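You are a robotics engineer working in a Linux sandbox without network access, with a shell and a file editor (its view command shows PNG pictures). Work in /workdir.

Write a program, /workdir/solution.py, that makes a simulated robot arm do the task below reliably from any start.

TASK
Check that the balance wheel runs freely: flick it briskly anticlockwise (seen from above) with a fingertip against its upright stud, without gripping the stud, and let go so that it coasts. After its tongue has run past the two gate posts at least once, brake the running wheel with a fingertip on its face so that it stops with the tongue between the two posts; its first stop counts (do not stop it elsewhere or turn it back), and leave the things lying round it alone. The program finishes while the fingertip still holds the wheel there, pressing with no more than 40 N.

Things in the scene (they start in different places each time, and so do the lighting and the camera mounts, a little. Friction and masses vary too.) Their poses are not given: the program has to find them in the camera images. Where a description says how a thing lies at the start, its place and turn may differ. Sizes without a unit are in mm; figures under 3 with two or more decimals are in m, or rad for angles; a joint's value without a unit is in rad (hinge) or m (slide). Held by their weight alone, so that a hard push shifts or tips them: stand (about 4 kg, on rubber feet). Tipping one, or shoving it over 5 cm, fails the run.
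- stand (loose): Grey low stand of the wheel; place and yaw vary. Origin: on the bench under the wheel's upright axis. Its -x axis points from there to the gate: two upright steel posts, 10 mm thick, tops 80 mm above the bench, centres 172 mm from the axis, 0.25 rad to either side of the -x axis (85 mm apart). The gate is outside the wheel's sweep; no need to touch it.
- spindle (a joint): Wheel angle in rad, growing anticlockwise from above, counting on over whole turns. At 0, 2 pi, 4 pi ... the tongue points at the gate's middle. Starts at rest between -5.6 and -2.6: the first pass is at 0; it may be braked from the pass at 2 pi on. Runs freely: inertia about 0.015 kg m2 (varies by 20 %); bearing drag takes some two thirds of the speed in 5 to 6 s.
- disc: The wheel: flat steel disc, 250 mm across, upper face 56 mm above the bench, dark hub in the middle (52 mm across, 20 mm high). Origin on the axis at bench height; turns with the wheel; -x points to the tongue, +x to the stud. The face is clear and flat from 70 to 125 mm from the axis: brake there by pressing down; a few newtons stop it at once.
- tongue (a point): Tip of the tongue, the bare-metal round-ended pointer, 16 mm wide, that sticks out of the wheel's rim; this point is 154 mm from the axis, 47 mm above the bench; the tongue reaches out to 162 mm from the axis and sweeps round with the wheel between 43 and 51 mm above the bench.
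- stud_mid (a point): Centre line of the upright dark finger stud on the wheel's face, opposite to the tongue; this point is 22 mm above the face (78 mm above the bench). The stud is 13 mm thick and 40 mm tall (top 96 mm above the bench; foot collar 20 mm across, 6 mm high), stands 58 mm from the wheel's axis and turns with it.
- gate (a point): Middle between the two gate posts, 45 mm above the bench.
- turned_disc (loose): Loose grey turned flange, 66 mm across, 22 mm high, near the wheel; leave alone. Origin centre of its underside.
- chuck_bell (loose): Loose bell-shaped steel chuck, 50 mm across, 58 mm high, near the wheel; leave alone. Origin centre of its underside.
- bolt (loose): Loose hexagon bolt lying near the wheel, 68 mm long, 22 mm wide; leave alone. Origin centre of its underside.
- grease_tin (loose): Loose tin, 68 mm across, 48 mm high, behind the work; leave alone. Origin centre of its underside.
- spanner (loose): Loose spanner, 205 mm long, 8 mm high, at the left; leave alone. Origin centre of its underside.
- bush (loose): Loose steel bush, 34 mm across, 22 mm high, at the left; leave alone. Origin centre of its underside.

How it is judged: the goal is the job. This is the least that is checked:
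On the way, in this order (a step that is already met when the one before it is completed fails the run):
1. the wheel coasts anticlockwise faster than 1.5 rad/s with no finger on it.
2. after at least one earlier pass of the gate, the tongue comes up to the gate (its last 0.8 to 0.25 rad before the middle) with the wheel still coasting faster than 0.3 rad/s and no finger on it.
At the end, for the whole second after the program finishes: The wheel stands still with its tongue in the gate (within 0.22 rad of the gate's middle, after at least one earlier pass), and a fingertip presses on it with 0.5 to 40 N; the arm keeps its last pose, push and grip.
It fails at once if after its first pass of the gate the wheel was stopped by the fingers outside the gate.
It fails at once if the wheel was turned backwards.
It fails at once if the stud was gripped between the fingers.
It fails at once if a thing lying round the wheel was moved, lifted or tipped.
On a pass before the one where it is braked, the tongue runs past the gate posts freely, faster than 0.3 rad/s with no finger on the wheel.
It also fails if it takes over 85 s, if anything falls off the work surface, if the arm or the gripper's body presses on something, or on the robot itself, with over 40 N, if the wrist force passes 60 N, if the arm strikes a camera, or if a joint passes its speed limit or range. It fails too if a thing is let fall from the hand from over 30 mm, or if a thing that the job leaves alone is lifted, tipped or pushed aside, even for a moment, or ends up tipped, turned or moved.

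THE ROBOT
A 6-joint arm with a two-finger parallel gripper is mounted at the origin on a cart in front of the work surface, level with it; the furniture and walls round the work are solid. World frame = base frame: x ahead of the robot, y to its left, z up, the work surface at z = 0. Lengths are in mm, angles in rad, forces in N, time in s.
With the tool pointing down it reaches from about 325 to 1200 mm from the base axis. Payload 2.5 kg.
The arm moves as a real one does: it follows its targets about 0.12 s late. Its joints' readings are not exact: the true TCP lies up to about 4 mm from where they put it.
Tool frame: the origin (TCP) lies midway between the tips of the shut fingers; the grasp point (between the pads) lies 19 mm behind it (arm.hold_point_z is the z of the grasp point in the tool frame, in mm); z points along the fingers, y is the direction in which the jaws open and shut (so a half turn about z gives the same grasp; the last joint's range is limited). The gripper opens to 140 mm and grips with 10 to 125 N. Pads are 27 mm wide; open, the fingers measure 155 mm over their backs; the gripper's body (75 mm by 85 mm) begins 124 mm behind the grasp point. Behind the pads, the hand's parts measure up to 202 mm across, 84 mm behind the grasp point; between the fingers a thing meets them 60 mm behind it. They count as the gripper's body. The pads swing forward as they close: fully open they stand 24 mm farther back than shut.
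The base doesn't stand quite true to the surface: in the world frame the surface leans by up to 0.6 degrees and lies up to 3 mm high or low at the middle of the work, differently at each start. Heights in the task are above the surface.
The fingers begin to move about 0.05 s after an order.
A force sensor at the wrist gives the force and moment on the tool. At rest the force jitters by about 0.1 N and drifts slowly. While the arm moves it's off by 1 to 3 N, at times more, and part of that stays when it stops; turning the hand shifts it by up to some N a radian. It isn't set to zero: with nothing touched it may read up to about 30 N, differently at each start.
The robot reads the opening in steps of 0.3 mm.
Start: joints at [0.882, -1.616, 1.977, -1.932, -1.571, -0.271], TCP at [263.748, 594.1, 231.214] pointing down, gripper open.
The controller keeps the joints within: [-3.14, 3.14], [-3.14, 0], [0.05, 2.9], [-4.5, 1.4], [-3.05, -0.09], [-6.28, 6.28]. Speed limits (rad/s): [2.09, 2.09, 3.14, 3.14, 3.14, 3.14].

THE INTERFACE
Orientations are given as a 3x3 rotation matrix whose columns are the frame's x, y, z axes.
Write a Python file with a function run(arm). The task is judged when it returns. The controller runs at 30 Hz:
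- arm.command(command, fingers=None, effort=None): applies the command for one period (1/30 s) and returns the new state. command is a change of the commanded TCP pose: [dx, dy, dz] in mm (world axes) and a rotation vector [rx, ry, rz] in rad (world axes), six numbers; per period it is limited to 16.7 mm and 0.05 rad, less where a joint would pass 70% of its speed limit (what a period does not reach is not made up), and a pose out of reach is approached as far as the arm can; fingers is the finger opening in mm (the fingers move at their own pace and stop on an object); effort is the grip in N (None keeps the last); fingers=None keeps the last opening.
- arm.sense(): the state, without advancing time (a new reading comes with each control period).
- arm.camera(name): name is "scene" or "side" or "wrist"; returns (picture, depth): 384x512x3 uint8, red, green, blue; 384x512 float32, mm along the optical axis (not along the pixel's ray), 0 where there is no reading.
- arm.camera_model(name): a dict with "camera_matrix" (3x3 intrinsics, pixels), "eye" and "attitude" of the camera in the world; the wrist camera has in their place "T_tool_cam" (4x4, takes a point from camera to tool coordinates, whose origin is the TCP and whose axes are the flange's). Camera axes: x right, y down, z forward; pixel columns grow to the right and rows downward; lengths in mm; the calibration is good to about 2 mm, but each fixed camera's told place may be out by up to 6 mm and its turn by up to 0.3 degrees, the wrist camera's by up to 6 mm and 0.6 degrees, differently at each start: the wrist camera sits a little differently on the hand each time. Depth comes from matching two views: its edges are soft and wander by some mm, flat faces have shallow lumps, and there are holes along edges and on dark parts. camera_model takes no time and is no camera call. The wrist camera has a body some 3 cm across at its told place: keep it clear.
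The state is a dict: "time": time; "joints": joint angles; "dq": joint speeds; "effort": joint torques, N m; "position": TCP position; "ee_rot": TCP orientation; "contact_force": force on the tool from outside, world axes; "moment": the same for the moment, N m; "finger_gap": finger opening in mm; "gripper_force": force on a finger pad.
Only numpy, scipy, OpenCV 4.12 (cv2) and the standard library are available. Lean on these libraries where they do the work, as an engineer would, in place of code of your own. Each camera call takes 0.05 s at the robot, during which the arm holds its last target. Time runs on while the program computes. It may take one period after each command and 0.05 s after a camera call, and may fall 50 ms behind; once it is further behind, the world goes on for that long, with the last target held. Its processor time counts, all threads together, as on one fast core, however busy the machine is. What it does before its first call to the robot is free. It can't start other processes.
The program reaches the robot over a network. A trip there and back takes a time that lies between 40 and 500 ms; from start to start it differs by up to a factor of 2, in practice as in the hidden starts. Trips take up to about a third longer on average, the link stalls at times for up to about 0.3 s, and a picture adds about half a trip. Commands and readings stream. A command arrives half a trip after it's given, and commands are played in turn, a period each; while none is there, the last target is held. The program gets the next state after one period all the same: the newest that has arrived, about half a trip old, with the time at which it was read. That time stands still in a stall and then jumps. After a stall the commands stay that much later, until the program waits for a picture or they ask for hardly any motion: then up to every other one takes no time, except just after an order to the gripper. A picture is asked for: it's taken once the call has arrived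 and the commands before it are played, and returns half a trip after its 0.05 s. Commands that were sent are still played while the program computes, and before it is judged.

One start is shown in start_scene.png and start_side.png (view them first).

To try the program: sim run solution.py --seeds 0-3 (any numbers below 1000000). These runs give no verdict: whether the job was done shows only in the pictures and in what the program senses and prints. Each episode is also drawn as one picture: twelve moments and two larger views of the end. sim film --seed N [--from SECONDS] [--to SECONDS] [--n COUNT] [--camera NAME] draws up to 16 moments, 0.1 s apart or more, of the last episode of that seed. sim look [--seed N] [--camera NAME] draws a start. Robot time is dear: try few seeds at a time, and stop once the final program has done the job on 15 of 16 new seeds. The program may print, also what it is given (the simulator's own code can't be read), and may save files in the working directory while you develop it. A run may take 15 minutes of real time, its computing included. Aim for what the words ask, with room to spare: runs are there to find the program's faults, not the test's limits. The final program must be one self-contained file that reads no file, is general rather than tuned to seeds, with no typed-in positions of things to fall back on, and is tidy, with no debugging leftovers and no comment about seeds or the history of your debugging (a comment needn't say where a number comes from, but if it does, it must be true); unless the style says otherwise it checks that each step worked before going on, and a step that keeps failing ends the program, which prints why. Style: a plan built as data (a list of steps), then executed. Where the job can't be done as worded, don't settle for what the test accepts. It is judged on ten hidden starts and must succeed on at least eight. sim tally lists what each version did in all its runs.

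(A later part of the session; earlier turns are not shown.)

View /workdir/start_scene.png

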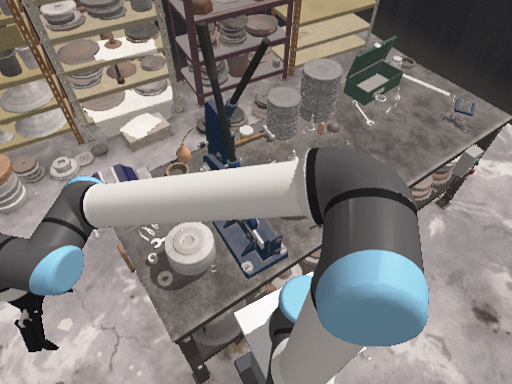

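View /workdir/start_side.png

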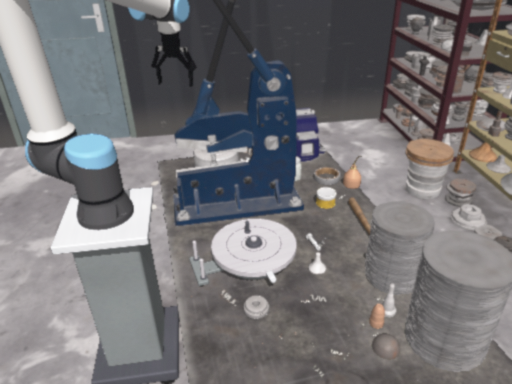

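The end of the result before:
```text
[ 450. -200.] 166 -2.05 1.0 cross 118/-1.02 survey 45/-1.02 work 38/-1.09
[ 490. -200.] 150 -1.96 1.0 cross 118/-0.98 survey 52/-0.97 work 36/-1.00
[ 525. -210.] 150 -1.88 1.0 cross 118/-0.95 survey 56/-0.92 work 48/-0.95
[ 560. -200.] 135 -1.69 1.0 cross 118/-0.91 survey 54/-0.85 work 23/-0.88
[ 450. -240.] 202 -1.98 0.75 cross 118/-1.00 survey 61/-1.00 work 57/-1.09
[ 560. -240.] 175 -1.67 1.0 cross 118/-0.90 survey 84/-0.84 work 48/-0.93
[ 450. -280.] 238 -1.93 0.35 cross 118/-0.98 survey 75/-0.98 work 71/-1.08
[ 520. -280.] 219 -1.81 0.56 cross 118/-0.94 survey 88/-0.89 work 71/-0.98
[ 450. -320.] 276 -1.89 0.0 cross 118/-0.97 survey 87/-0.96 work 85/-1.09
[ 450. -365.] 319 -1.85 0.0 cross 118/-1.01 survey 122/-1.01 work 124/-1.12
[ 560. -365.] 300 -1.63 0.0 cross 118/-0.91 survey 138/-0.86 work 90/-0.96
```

```bash
cd /workdir; cat solution.py dev/tail.py > dev/w.py; sim run dev/w.py --seeds 102,3,9; python3 dev/an.py dev/r_*.pkl
```

```text
seed 102: ran (38.81 s)
  peaks (forces smoothed over 0.04 s; joint_speed as a share of its limit): {'wrist_N': 19.19, 'joint_speed': 0.52}
  printed:
    wheel at [ 525.2 -210.6], gate heading -2.912, tongue 3.53 rad before it
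    flicked to 4.9 rad/s; braking at 1.02 rad/s after 3 free pass(es)
    done: tongue -0.024 rad from the gate's middle, held with 16.8 N
    /workdir/dev/r_1799219655_52515.pkl
seed 3: ran (41.78 s, 0.05 s of it while the program computed)
  peaks (forces smoothed over 0.04 s; joint_speed as a share of its limit): {'wrist_N': 14.0, 'joint_speed': 0.5}
  printed:
    wheel at [ 487.9 -255.5], gate heading -2.924, tongue 5.31 rad before it
    flicked to 4.7 rad/s; braking at 1.61 rad/s after 2 free pass(es)
    done: tongue +0.017 rad from the gate's middle, held with 13.0 N
    /workdir/dev/r_1799219640_48788.pkl
seed 9: ran (40.96 s)
  peaks (forces smoothed over 0.04 s; joint_speed as a share of its limit): {'wrist_N': 17.22, 'joint_speed': 0.52}
  printed:
    wheel at [ 509.7 -259.8], gate heading -2.642, tongue 3.44 rad before it
    flicked to 4.9 rad/s; braking at 1.55 rad/s after 3 free pass(es)
    done: tongue -0.043 rad from the gate's middle, held with 15.2 N
    /workdir/dev/r_1799219719_50969.pkl
seed 3 drawn, picture: /workdir/pics/film_24_3.png
seed 9 drawn, picture: /workdir/pics/film_24_9.png
seed 102 drawn, picture: /workdir/pics/film_24_102.png
3 run
== dev/r_1799219640_48788.pkl trip 0.067
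stalls [np.float64(7.32), np.float64(29.68)]
params [4.747 3.069 0.184 0.007 0.016 0.018] t 35.25 37.89 release [32.94 -4.08] extrap [-4.12  4.72]
rms 0.009 19
flick F [ 0.1  3.   4.9  3.7  1.3  0.6  0.4  0.6  1.3  8.1  9.8 10.9 11.1  9.1  6.8  6.3  6.2  3.8  1.5  3.4]
contact 0.002 [ 5.   5.5 13.9 12.3 12.7] tan [4.2 4.7 4.6 4.6 4.8]
creep mm 13.8 yaw -1.34 -0.05
drift 0.017 shift flick [-0.1  0. ] brake [-0.1  0.3] z seen-felt 2.7
clearance (80, 8, 8.4) posts [13, 14, 140, 133] raw [13, 14, 140, 133]
== dev/r_1799219655_52515.pkl trip 0.067
stalls [np.float64(4.11)]
params [ 6.384  3.323  0.181  0.007 -0.013 -0.001] t 29.4 35.02 release [27.26 -2.32] extrap [-2.31  4.91]
rms 0.008 38
flick F [ 0.4  1.7  3.9  4.3  3.2  1.9  1.1  2.1  4.3  8.3 13.6 15.9 13.8 10.1  7.   6.6  6.4  3.6  0.6  3.5]
contact -0.017 [ 4.  13.9 15.6 16.5 16.8] tan [0.9 7.1 8.4 9.1 9.4]
creep mm 12.6 yaw -2.71 -3.79
drift -0.006 shift flick [ 0.2 -0.1] brake [-0.1  0.1] z seen-felt -5.0
clearance (64, 8, 8.5) posts [5, 0, 103, 118] raw [522, 544, 681, 670]
== dev/r_1799219719_50969.pkl trip 0.072
stalls [np.float64(25.52)]
params [ 7.753  3.322  0.157  0.006 -0.022 -0.007] t 33.12 37.06 release [30.66 -2.22] extrap [-2.26  4.91]
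rms 0.013 24
flick F [ 0.7  3.3  5.8  5.3  2.9  1.4  1.1  1.2  1.4  6.1 10.5 14.6 14.8 11.2  8.5  7.8  7.2  4.9  1.4  2.8]
contact -0.023 [ 6.2 12.8 14.1 14.8 15.1] tan [4.6 7.6 6.3 6.8 7.4]
creep mm 13.8 yaw -2.34 -3.69
drift 0.002 shift flick [-0.1  0.1] brake [ 0.  -0.1] z seen-felt 3.2
clearance (74, 8, 8.4) posts [52, 52, 113, 123] raw [52, 52, 113, 123]
```

```bash
cd /workdir; python3 -m pyflakes solution.py 2>/dev/null; sed -n 1,175p solution.py; sim run solution.py --seeds 200-207
```

```text
"""Flick the balance wheel, let it coast, and brake it with its tongue in the gate.

The hand points down with shut fingers, so a pose is (x, y, z, yaw, lean): yaw is the heading of
the tool's x axis (the camera's side), lean tilts the wrist away from tall things beside the wheel.
The wheel's "phase" is the angle of its tongue past the gate's middle.
Lengths are in mm, angles in rad, forces in N, times in s.
"""
import cv2
import numpy as np
from scipy.optimize import least_squares
from scipy.spatial.transform import Rotation

TURN = 2 * np.pi

# Robot and link
PERIOD = 1 / 30
ARM_LAG = 0.12
CAMERA_TIME = 0.05
LONGEST_STALL = 0.3
FINGER_THICKNESS = 7.5
TIME_LIMIT = 85.0

# Wheel and gate
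DISC_RADIUS = 125.0
FACE_HEIGHT = 56.0
STUD_ORBIT = 58.0
STUD_RADIUS = 6.5
POST_ORBIT = 172.0
POST_ANGLE = 0.25
GATE_TOLERANCE = 0.22
START_PHASES = (-5.6, -2.6)
DRAG_RATE = 0.19           # nominal share of the speed lost per second
DRY_DRAG = 0.007           # nominal, rad/s^2

# Travel; heights other than CROSS_HEIGHT are above the wheel's face
CROSS_RADIUS = 400.0
CROSS_HEIGHT = 920.0
SURVEY_HEIGHT = 145.0
CLEAR_HEIGHT = 58.0

# Keeping the wrist off tall things beside the wheel. The last three are scaled by the crowding,
# since needless travel to the free side would turn the shoulder towards those things instead.
TALL = 320.0
DESCENT_ROOM = 290.0       # from tall things, on the way down
SURVEY_ASIDE = 50.0
FLICK_LEAN = 0.18
BRAKE_ASIDE = 0.35         # turn of the braking spot towards the free side

# Flick
FLICK_HEIGHT = 20.0
FLICK_GAP = 11.0           # between finger and stud before the stroke
FLICK_LEAD = 0.6           # how far the stud stands before the middle of the stroke
CREEP_SPEED = 18.0
FLICK_SPEED = 5.5          # commanded rad/s round the axis at the end of the stroke
MIN_COAST_SPEED = 1.5

# Brake
BRAKE_ORBIT = 95.0
HOVER_GAP = 2.5
PRESS_DEPTH = 0.9
PRESS_RAMP = 0.1           # duration of the commanded press
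PRESS_TIME = 0.11          # from the start of the press to the wheel's stop, without lags
HOLD_FORCE = 13.0
STIFFNESS = 17.0           # of the fingertip on the face, N/mm
SLOWEST_PASS = 0.6         # a later pass is awaited only if it will be at least this fast
MIN_BRAKE_SPEED = 0.35


class StepFailed(Exception):
    """A step did not work; the plan says where to take it up again."""


def wrap(angle):
    return (angle + np.pi) % TURN - np.pi


def unit(angle):
    return np.array([np.cos(angle), np.sin(angle)])


def heading(xy):
    return np.arctan2(xy[..., 1], xy[..., 0])


# ---------------------------------------------------------------- robot

class Robot:
    """The arm, with its commanded pose, a clock that runs through stalls, and the link's delay."""

    def __init__(self, arm):
        self.arm = arm
        self.state = arm.sense()
        self.pose = np.r_[self.state["position"], heading(self.state["ee_rot"][:2, 0]), 0.0]
        self.lean_heading = 0.0
        self.now = self.state["time"]
        self.picture_times = []

    def attitude(self, pose):
        yaw, lean = pose[3:]
        tilt = Rotation.from_rotvec(lean * np.r_[unit(self.lean_heading + np.pi / 2), 0])
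        return tilt * Rotation.from_euler("xz", [np.pi, yaw])

    @property
    def picture_time(self):
        return float(np.median(self.picture_times[-15:]))

    @property
    def trip(self):
        return (self.picture_time - CAMERA_TIME) / 1.5

    @property
    def lag(self):
        return ARM_LAG + self.trip

    def step(self, pose, **gripper):
        pose = np.array(pose, float)
        turn = (self.attitude(pose) * self.attitude(self.pose).inv()).as_rotvec()
        self.state = self.arm.command(np.r_[pose[:3] - self.pose[:3], turn], **gripper)
        self.pose = pose
        self.now = max(self.now + PERIOD, self.state["time"])

    def shift(self, dx=0.0, dy=0.0, dz=0.0):
        self.step(self.pose + [dx, dy, dz, 0, 0])

    def hold(self, seconds):
        for _ in range(round(seconds / PERIOD)):
            self.step(self.pose)

    def follow(self, path, seconds, abort=None):
        """Run along path(0..1), easing in and out. Returns False if abort() cut it short."""
        n = max(int(np.ceil(seconds / PERIOD)), 4)
        u = (np.arange(n) + 0.5) / n
        progress = np.cumsum(np.sin(np.pi / 2 * np.minimum(1, np.minimum(u, 1 - u) / 0.3)))
        for share in progress / progress[-1]:
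            self.step(path(share))
            if abort and abort():
                return False
        return True

    def move(self, goal, speed=250.0, abort=None):
        start, change = self.pose, np.array(goal, float) - self.pose
        seconds = max(np.linalg.norm(change[:3]) / speed, np.linalg.norm(change[3:]) / 1.1, 0.35)
        return self.follow(lambda u: start + u * change, seconds, abort)

    def move_z(self, z, speed=250.0, abort=None):
        return self.move([*self.pose[:2], z, *self.pose[3:]], speed, abort)

    def settle(self):
        """Wait until the arm rests at its commanded pose."""
        for _ in range(round(2.0 / PERIOD)):
            self.step(self.pose)
            distance = np.linalg.norm(self.state["position"] - self.pose[:3])
            angle = (Rotation.from_matrix(self.state["ee_rot"]) * self.attitude(self.pose).inv()).magnitude()
            if distance < 0.3 and angle < 0.003 and np.abs(self.state["dq"]).max() < 0.006:
                return
        raise StepFailed(f"the arm stays {distance:.1f} mm and {angle:.3f} rad off its target")

    def mean_force(self, periods=6):
        readings = []
        for _ in range(periods):
            self.step(self.pose)
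            readings.append(self.state["contact_force"])
        return np.mean(readings, axis=0)

    def look(self, name):
        """World points seen by a camera, and the time of the picture (None if the link stalled)."""
        asked = self.now
        _, depth = self.arm.camera(name)
        self.state = self.arm.sense()
        self.now = self.state["time"]
        self.picture_times.append(self.now - asked)
        on_time = abs(self.now - asked - self.picture_time) < 0.03 + 0.25 * self.picture_time
        taken = self.now - CAMERA_TIME - self.trip / 2
        return world_points(depth, self.arm.camera_model(name), self.state), taken if on_time else None

seed 200: ran (43.58 s)
  peaks (forces smoothed over 0.04 s; joint_speed as a share of its limit): {'wrist_N': 15.58, 'joint_speed': 0.5}
  printed:
    wheel at [ 532.2 -224.9], gate heading 2.726, tongue 3.87 rad before it
    flicked to 4.8 rad/s; braking at 0.92 rad/s after 3 free pass(es)
    done: tongue -0.021 rad from the gate's middle, held with 14.2 N
seed 201: ran (39.61 s)
  peaks (forces smoothed over 0.04 s; joint_speed as a share of its limit): {'wrist_N': 19.07, 'joint_speed': 0.54}
  printed:
    wheel at [ 463.4 -282.8], gate heading -2.776, tongue 3.56 rad before it
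    flicked to 4.9 rad/s; braking at 1.09 rad/s after 3 free pass(es)
    done: tongue -0.030 rad from the gate's middle, held with 16.5 N
seed 202: ran (39.29 s)
  peaks (forces smoothed over 0.04 s; joint_speed as a share of its limit): {'wrist_N': 13.55, 'joint_speed': 0.53}
  printed:
    wheel at [ 519.6 -291.9], gate heading 3.133, tongue 4.70 rad before it
    flicked to 4.8 rad/s; braking at 1.78 rad/s after 2 free pass(es)
    done: tongue +0.011 rad from the gate's middle, held with 12.7 N
seed 203: ran (40.51 s)
  peaks (forces smoothed over 0.04 s; joint_speed as a share of its limit): {'wrist_N': 15.09, 'joint_speed': 0.55}
  printed:
    wheel at [ 525.1 -303.2], gate heading -2.943, tongue 4.64 rad before it
    flicked to 4.7 rad/s; braking at 1.17 rad/s after 3 free pass(es)
    done: tongue +0.009 rad from the gate's middle, held with 13.8 N
seed 204: ran (40.93 s)
  peaks (forces smoothed over 0.04 s; joint_speed as a share of its limit): {'wrist_N': 15.04, 'joint_speed': 0.5}
  printed:
    wheel at [ 494.8 -267.5], gate heading -2.954, tongue 5.57 rad before it
    flicked to 4.8 rad/s; braking at 1.31 rad/s after 2 free pass(es)
    done: tongue +0.008 rad from the gate's middle, held with 14.0 N
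seed 205: ran (42.03 s)
  peaks (forces smoothed over 0.04 s; joint_speed as a share of its limit): {'wrist_N': 14.49, 'joint_speed': 0.54}
  printed:
    wheel at [ 499.8 -380.8], gate heading 2.462, tongue 4.34 rad before it
    flicked to 4.8 rad/s; braking at 1.47 rad/s after 2 free pass(es)
    done: tongue -0.004 rad from the gate's middle, held with 13.2 N
seed 206: ran (34.65 s)
  peaks (forces smoothed over 0.04 s; joint_speed as a share of its limit): {'wrist_N': 16.81, 'joint_speed': 0.53}
  printed:
    wheel at [ 498.2 -319.9], gate heading -3.030, tongue 2.94 rad before it
    flicked to 4.8 rad/s; braking at 1.79 rad/s after 2 free pass(es)
    done: tongue -0.034 rad from the gate's middle, held with 14.5 N
seed 207: ran (40.73 s)
  peaks (forces smoothed over 0.04 s; joint_speed as a share of its limit): {'wrist_N': 17.18, 'joint_speed': 0.52}
  printed:
    wheel at [ 504.6 -334.8], gate heading -2.697, tongue 3.17 rad before it
    flicked to 4.9 rad/s; braking at 1.09 rad/s after 3 free pass(es)
    done: tongue -0.061 rad from the gate's middle, held with 14.9 N
seed 200 drawn, picture: /workdir/pics/film_32_200.png
seed 201 drawn, picture: /workdir/pics/film_32_201.png
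seed 202 drawn, picture: /workdir/pics/film_32_202.png
seed 203 drawn, picture: /workdir/pics/film_32_203.png
seed 204 drawn, picture: /workdir/pics/film_32_204.png
seed 205 drawn, picture: /workdir/pics/film_32_205.png
seed 206 drawn, picture: /workdir/pics/film_32_206.png
seed 207 drawn, picture: /workdir/pics/film_32_207.png
8 run
```

```bash
cd /workdir; sim run solution.py --seeds 208-215; cat > dev/sheet.py <<'E'
import cv2,glob,numpy as np,os,sys
for k,lo in enumerate((200,208)):
    t=[]
    for s in range(lo,lo+8):
        a=cv2.imread(max(glob.glob(f'pics/film_*_{s}.png'),key=os.path.getmtime))[675:]
        b=cv2.resize(a[170:370,780:1030],(750,600),interpolation=2);b=cv2.convertScaleAbs(b,alpha=1.4);cv2.putText(b,str(s),(10,30),0,1,(0,255,255),2);t.append(cv2.resize(b,(600,480)))
    cv2.imwrite(f'dev/s{k}.png',np.vstack([np.hstack(t[:4]),np.hstack(t[4:])]))
E
python3 dev/sheet.py
```

View /workdir/dev/s0.png

View /workdir/dev/s1.png

```text
seed 208: ran (41.84 s)
  peaks (forces smoothed over 0.04 s; joint_speed as a share of its limit): {'wrist_N': 18.15, 'joint_speed': 0.51}
  printed:
    wheel at [ 548.9 -242.7], gate heading -2.871, tongue 2.81 rad before it
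    flicked to 4.8 rad/s; braking at 1.48 rad/s after 3 free pass(es)
    done: tongue -0.061 rad from the gate's middle, held with 16.1 N
seed 209: ran (45.68 s)
  peaks (forces smoothed over 0.04 s; joint_speed as a share of its limit): {'wrist_N': 17.9, 'joint_speed': 0.51}
  printed:
    wheel at [ 492.1 -349.5], gate heading 2.880, tongue 5.18 rad before it
    flicked to 4.8 rad/s; braking at 0.95 rad/s after 3 free pass(es)
    done: tongue +0.008 rad from the gate's middle, held with 15.1 N
seed 210: ran (39.98 s)
  peaks (forces smoothed over 0.04 s; joint_speed as a share of its limit): {'wrist_N': 12.63, 'joint_speed': 0.53}
  printed:
    wheel at [ 484.  -320.4], gate heading -2.611, tongue 5.55 rad before it
    flicked to 4.8 rad/s; braking at 1.72 rad/s after 2 free pass(es)
    done: tongue +0.039 rad from the gate's middle, held with 11.7 N
seed 211: ran (42.98 s)
  peaks (forces smoothed over 0.04 s; joint_speed as a share of its limit): {'wrist_N': 14.49, 'joint_speed': 0.56}
  printed:
    wheel at [ 459.5 -351.3], gate heading 2.901, tongue 4.63 rad before it
    flicked to 4.7 rad/s; braking at 1.28 rad/s after 3 free pass(es)
    done: tongue +0.024 rad from the gate's middle, held with 13.4 N
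seed 212: ran (41.28 s)
  peaks (forces smoothed over 0.04 s; joint_speed as a share of its limit): {'wrist_N': 14.85, 'joint_speed': 0.54}
  printed:
    wheel at [ 517.4 -286.9], gate heading -2.498, tongue 5.06 rad before it
    flicked to 4.7 rad/s; braking at 1.34 rad/s after 2 free pass(es)
    done: tongue +0.015 rad from the gate's middle, held with 13.6 N
seed 213: ran (42.34 s)
  peaks (forces smoothed over 0.04 s; joint_speed as a share of its limit): {'wrist_N': 14.53, 'joint_speed': 0.46}
  printed:
    wheel at [ 496.9 -279.5], gate heading -2.931, tongue 4.40 rad before it
    flicked to 4.8 rad/s; braking at 1.22 rad/s after 3 free pass(es)
    done: tongue +0.019 rad from the gate's middle, held with 14.0 N
seed 214: ran (40.62 s)
  peaks (forces smoothed over 0.04 s; joint_speed as a share of its limit): {'wrist_N': 14.76, 'joint_speed': 0.47}
  printed:
    wheel at [ 471.2 -327.4], gate heading -3.043, tongue 4.18 rad before it
    flicked to 5.0 rad/s; braking at 1.34 rad/s after 3 free pass(es)
    done: tongue +0.031 rad from the gate's middle, held with 13.5 N
seed 215: ran (35.63 s)
  peaks (forces smoothed over 0.04 s; joint_speed as a share of its limit): {'wrist_N': 17.56, 'joint_speed': 0.45}
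  printed:
    wheel at [ 509.1 -303. ], gate heading -2.929, tongue 4.03 rad before it
    flicked to 4.9 rad/s; braking at 1.66 rad/s after 2 free pass(es)
    done: tongue -0.057 rad from the gate's middle, held with 15.3 N
seed 208 drawn, picture: /workdir/pics/film_40_208.png
seed 209 drawn, picture: /workdir/pics/film_40_209.png
seed 210 drawn, picture: /workdir/pics/film_40_210.png
seed 211 drawn, picture: /workdir/pics/film_40_211.png
seed 212 drawn, picture: /workdir/pics/film_40_212.png
seed 213 drawn, picture: /workdir/pics/film_40_213.png
seed 214 drawn, picture: /workdir/pics/film_40_214.png
seed 215 drawn, picture: /workdir/pics/film_40_215.png
8 run
```

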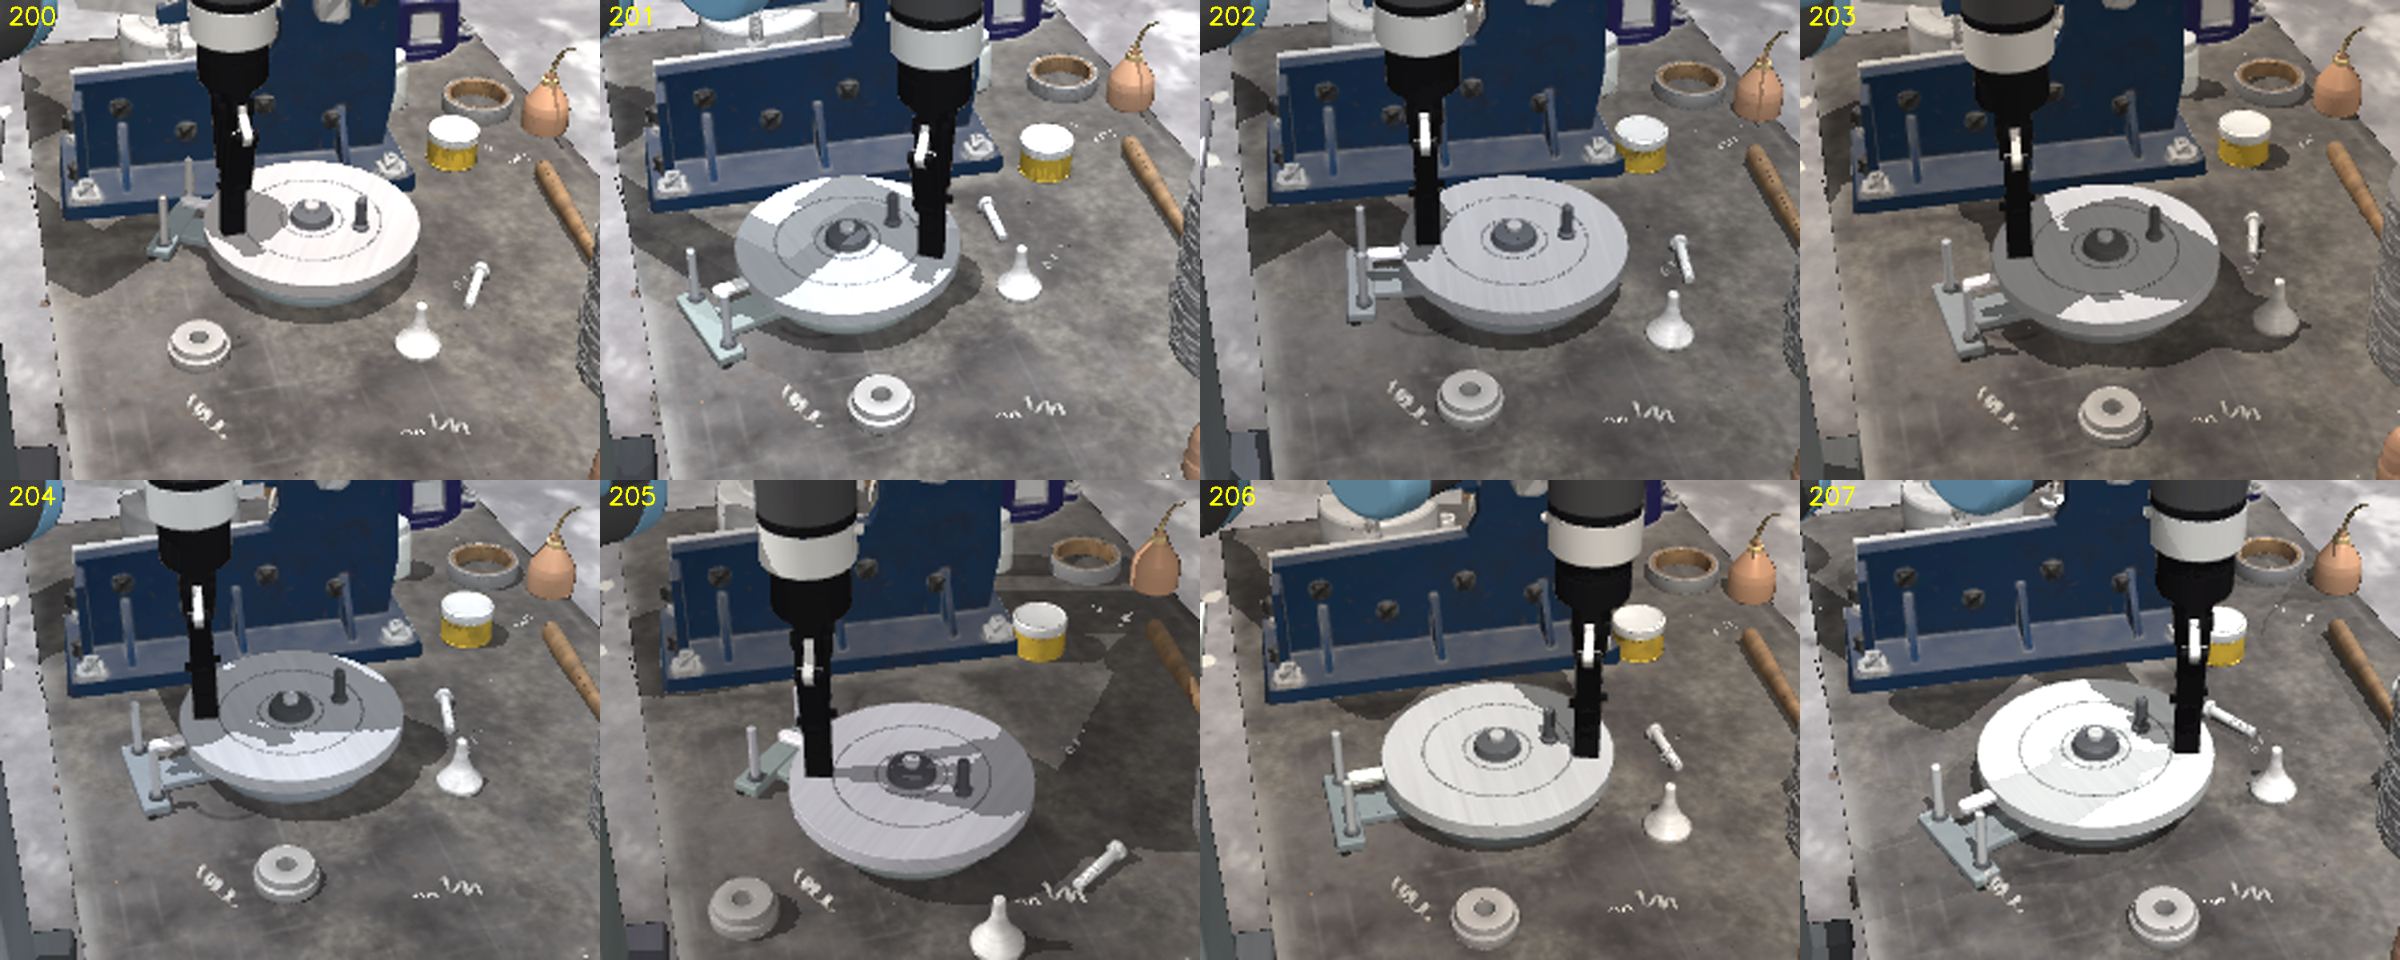

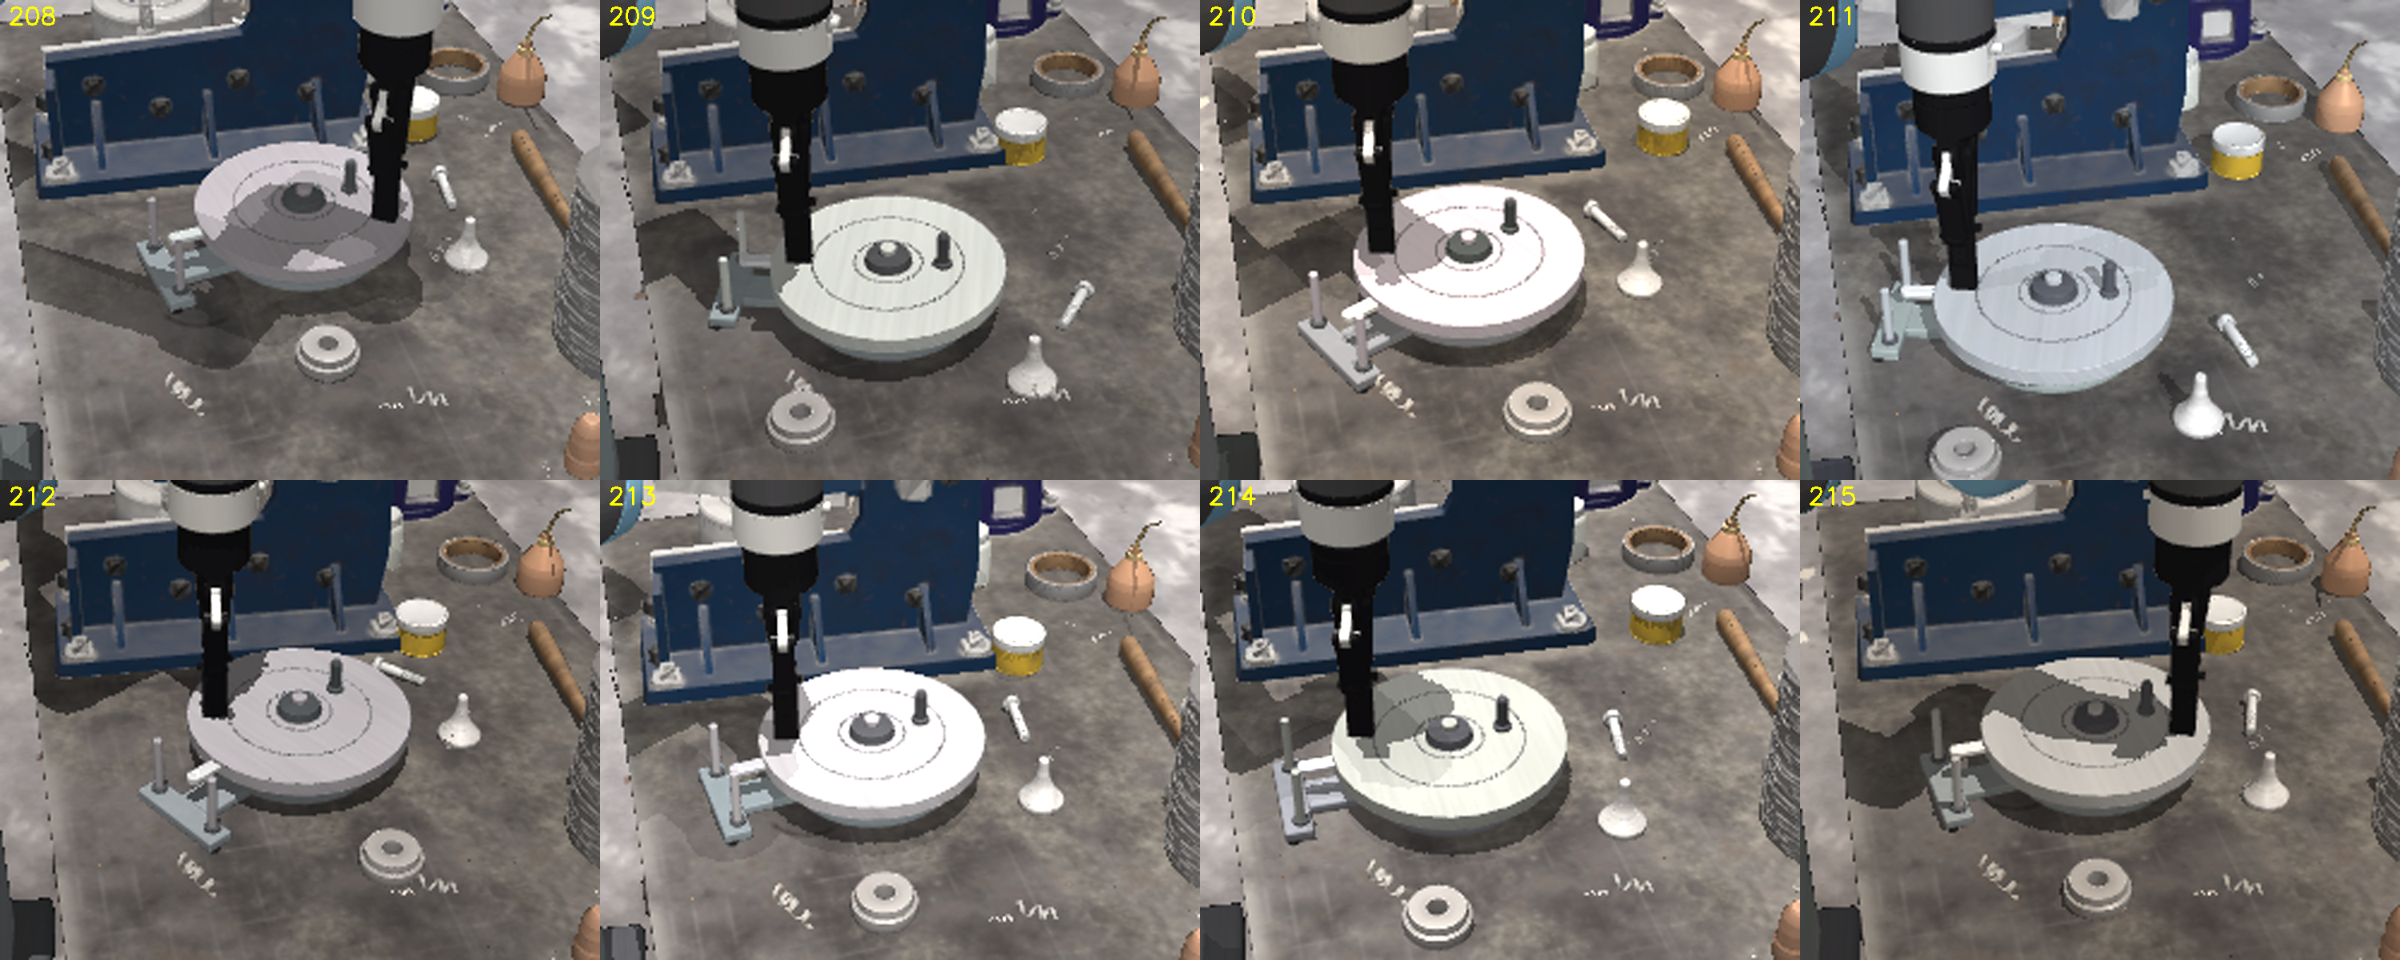

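```bash
cd /workdir; sim tally; grep -nE "seed|open\(|pickle" solution.py; wc -l solution.py
```

```text
version 1, dev/cap.py: 3 runs, on seeds 0-2; peak wrist force 0 N, highest fall 0 mm, largest shift of a thing to be left alone 0 mm
version 2, dev/ex.py: 1 runs, on seeds 1; peak wrist force 21 N, highest fall 0 mm, largest shift of a thing to be left alone 0 mm
version 3, dev/w.py: 2 runs, on seeds 0-1; peak wrist force 27 N, highest fall 0 mm, largest shift of a thing to be left alone 0 mm
version 4, dev/w.py: 4 runs, on seeds 2-5; peak wrist force 29 N, highest fall 0 mm, largest shift of a thing to be left alone 0 mm
version 5, dev/w.py: 4 runs, on seeds 3,6-8; peak wrist force 19 N, highest fall 0 mm, largest shift of a thing to be left alone 0 mm
version 6, solution.py: 4 runs, on seeds 100-103; peak wrist force 18 N, highest fall 0 mm, largest shift of a thing to be left alone 0 mm
version 7, dev/w.py: 3 runs, on seeds 3,9,102; peak wrist force 4 N, highest fall 0 mm, largest shift of a thing to be left alone 0 mm
version 8, dev/w.py: 3 runs, on seeds 3,9,102; peak wrist force 19 N, highest fall 0 mm, largest shift of a thing to be left alone 0 mm
version 9, solution.py as it stands: 16 runs, on seeds 200-215; peak wrist force 19 N, highest fall 0 mm, largest shift of a thing to be left alone 0 mm
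660 solution.py
```

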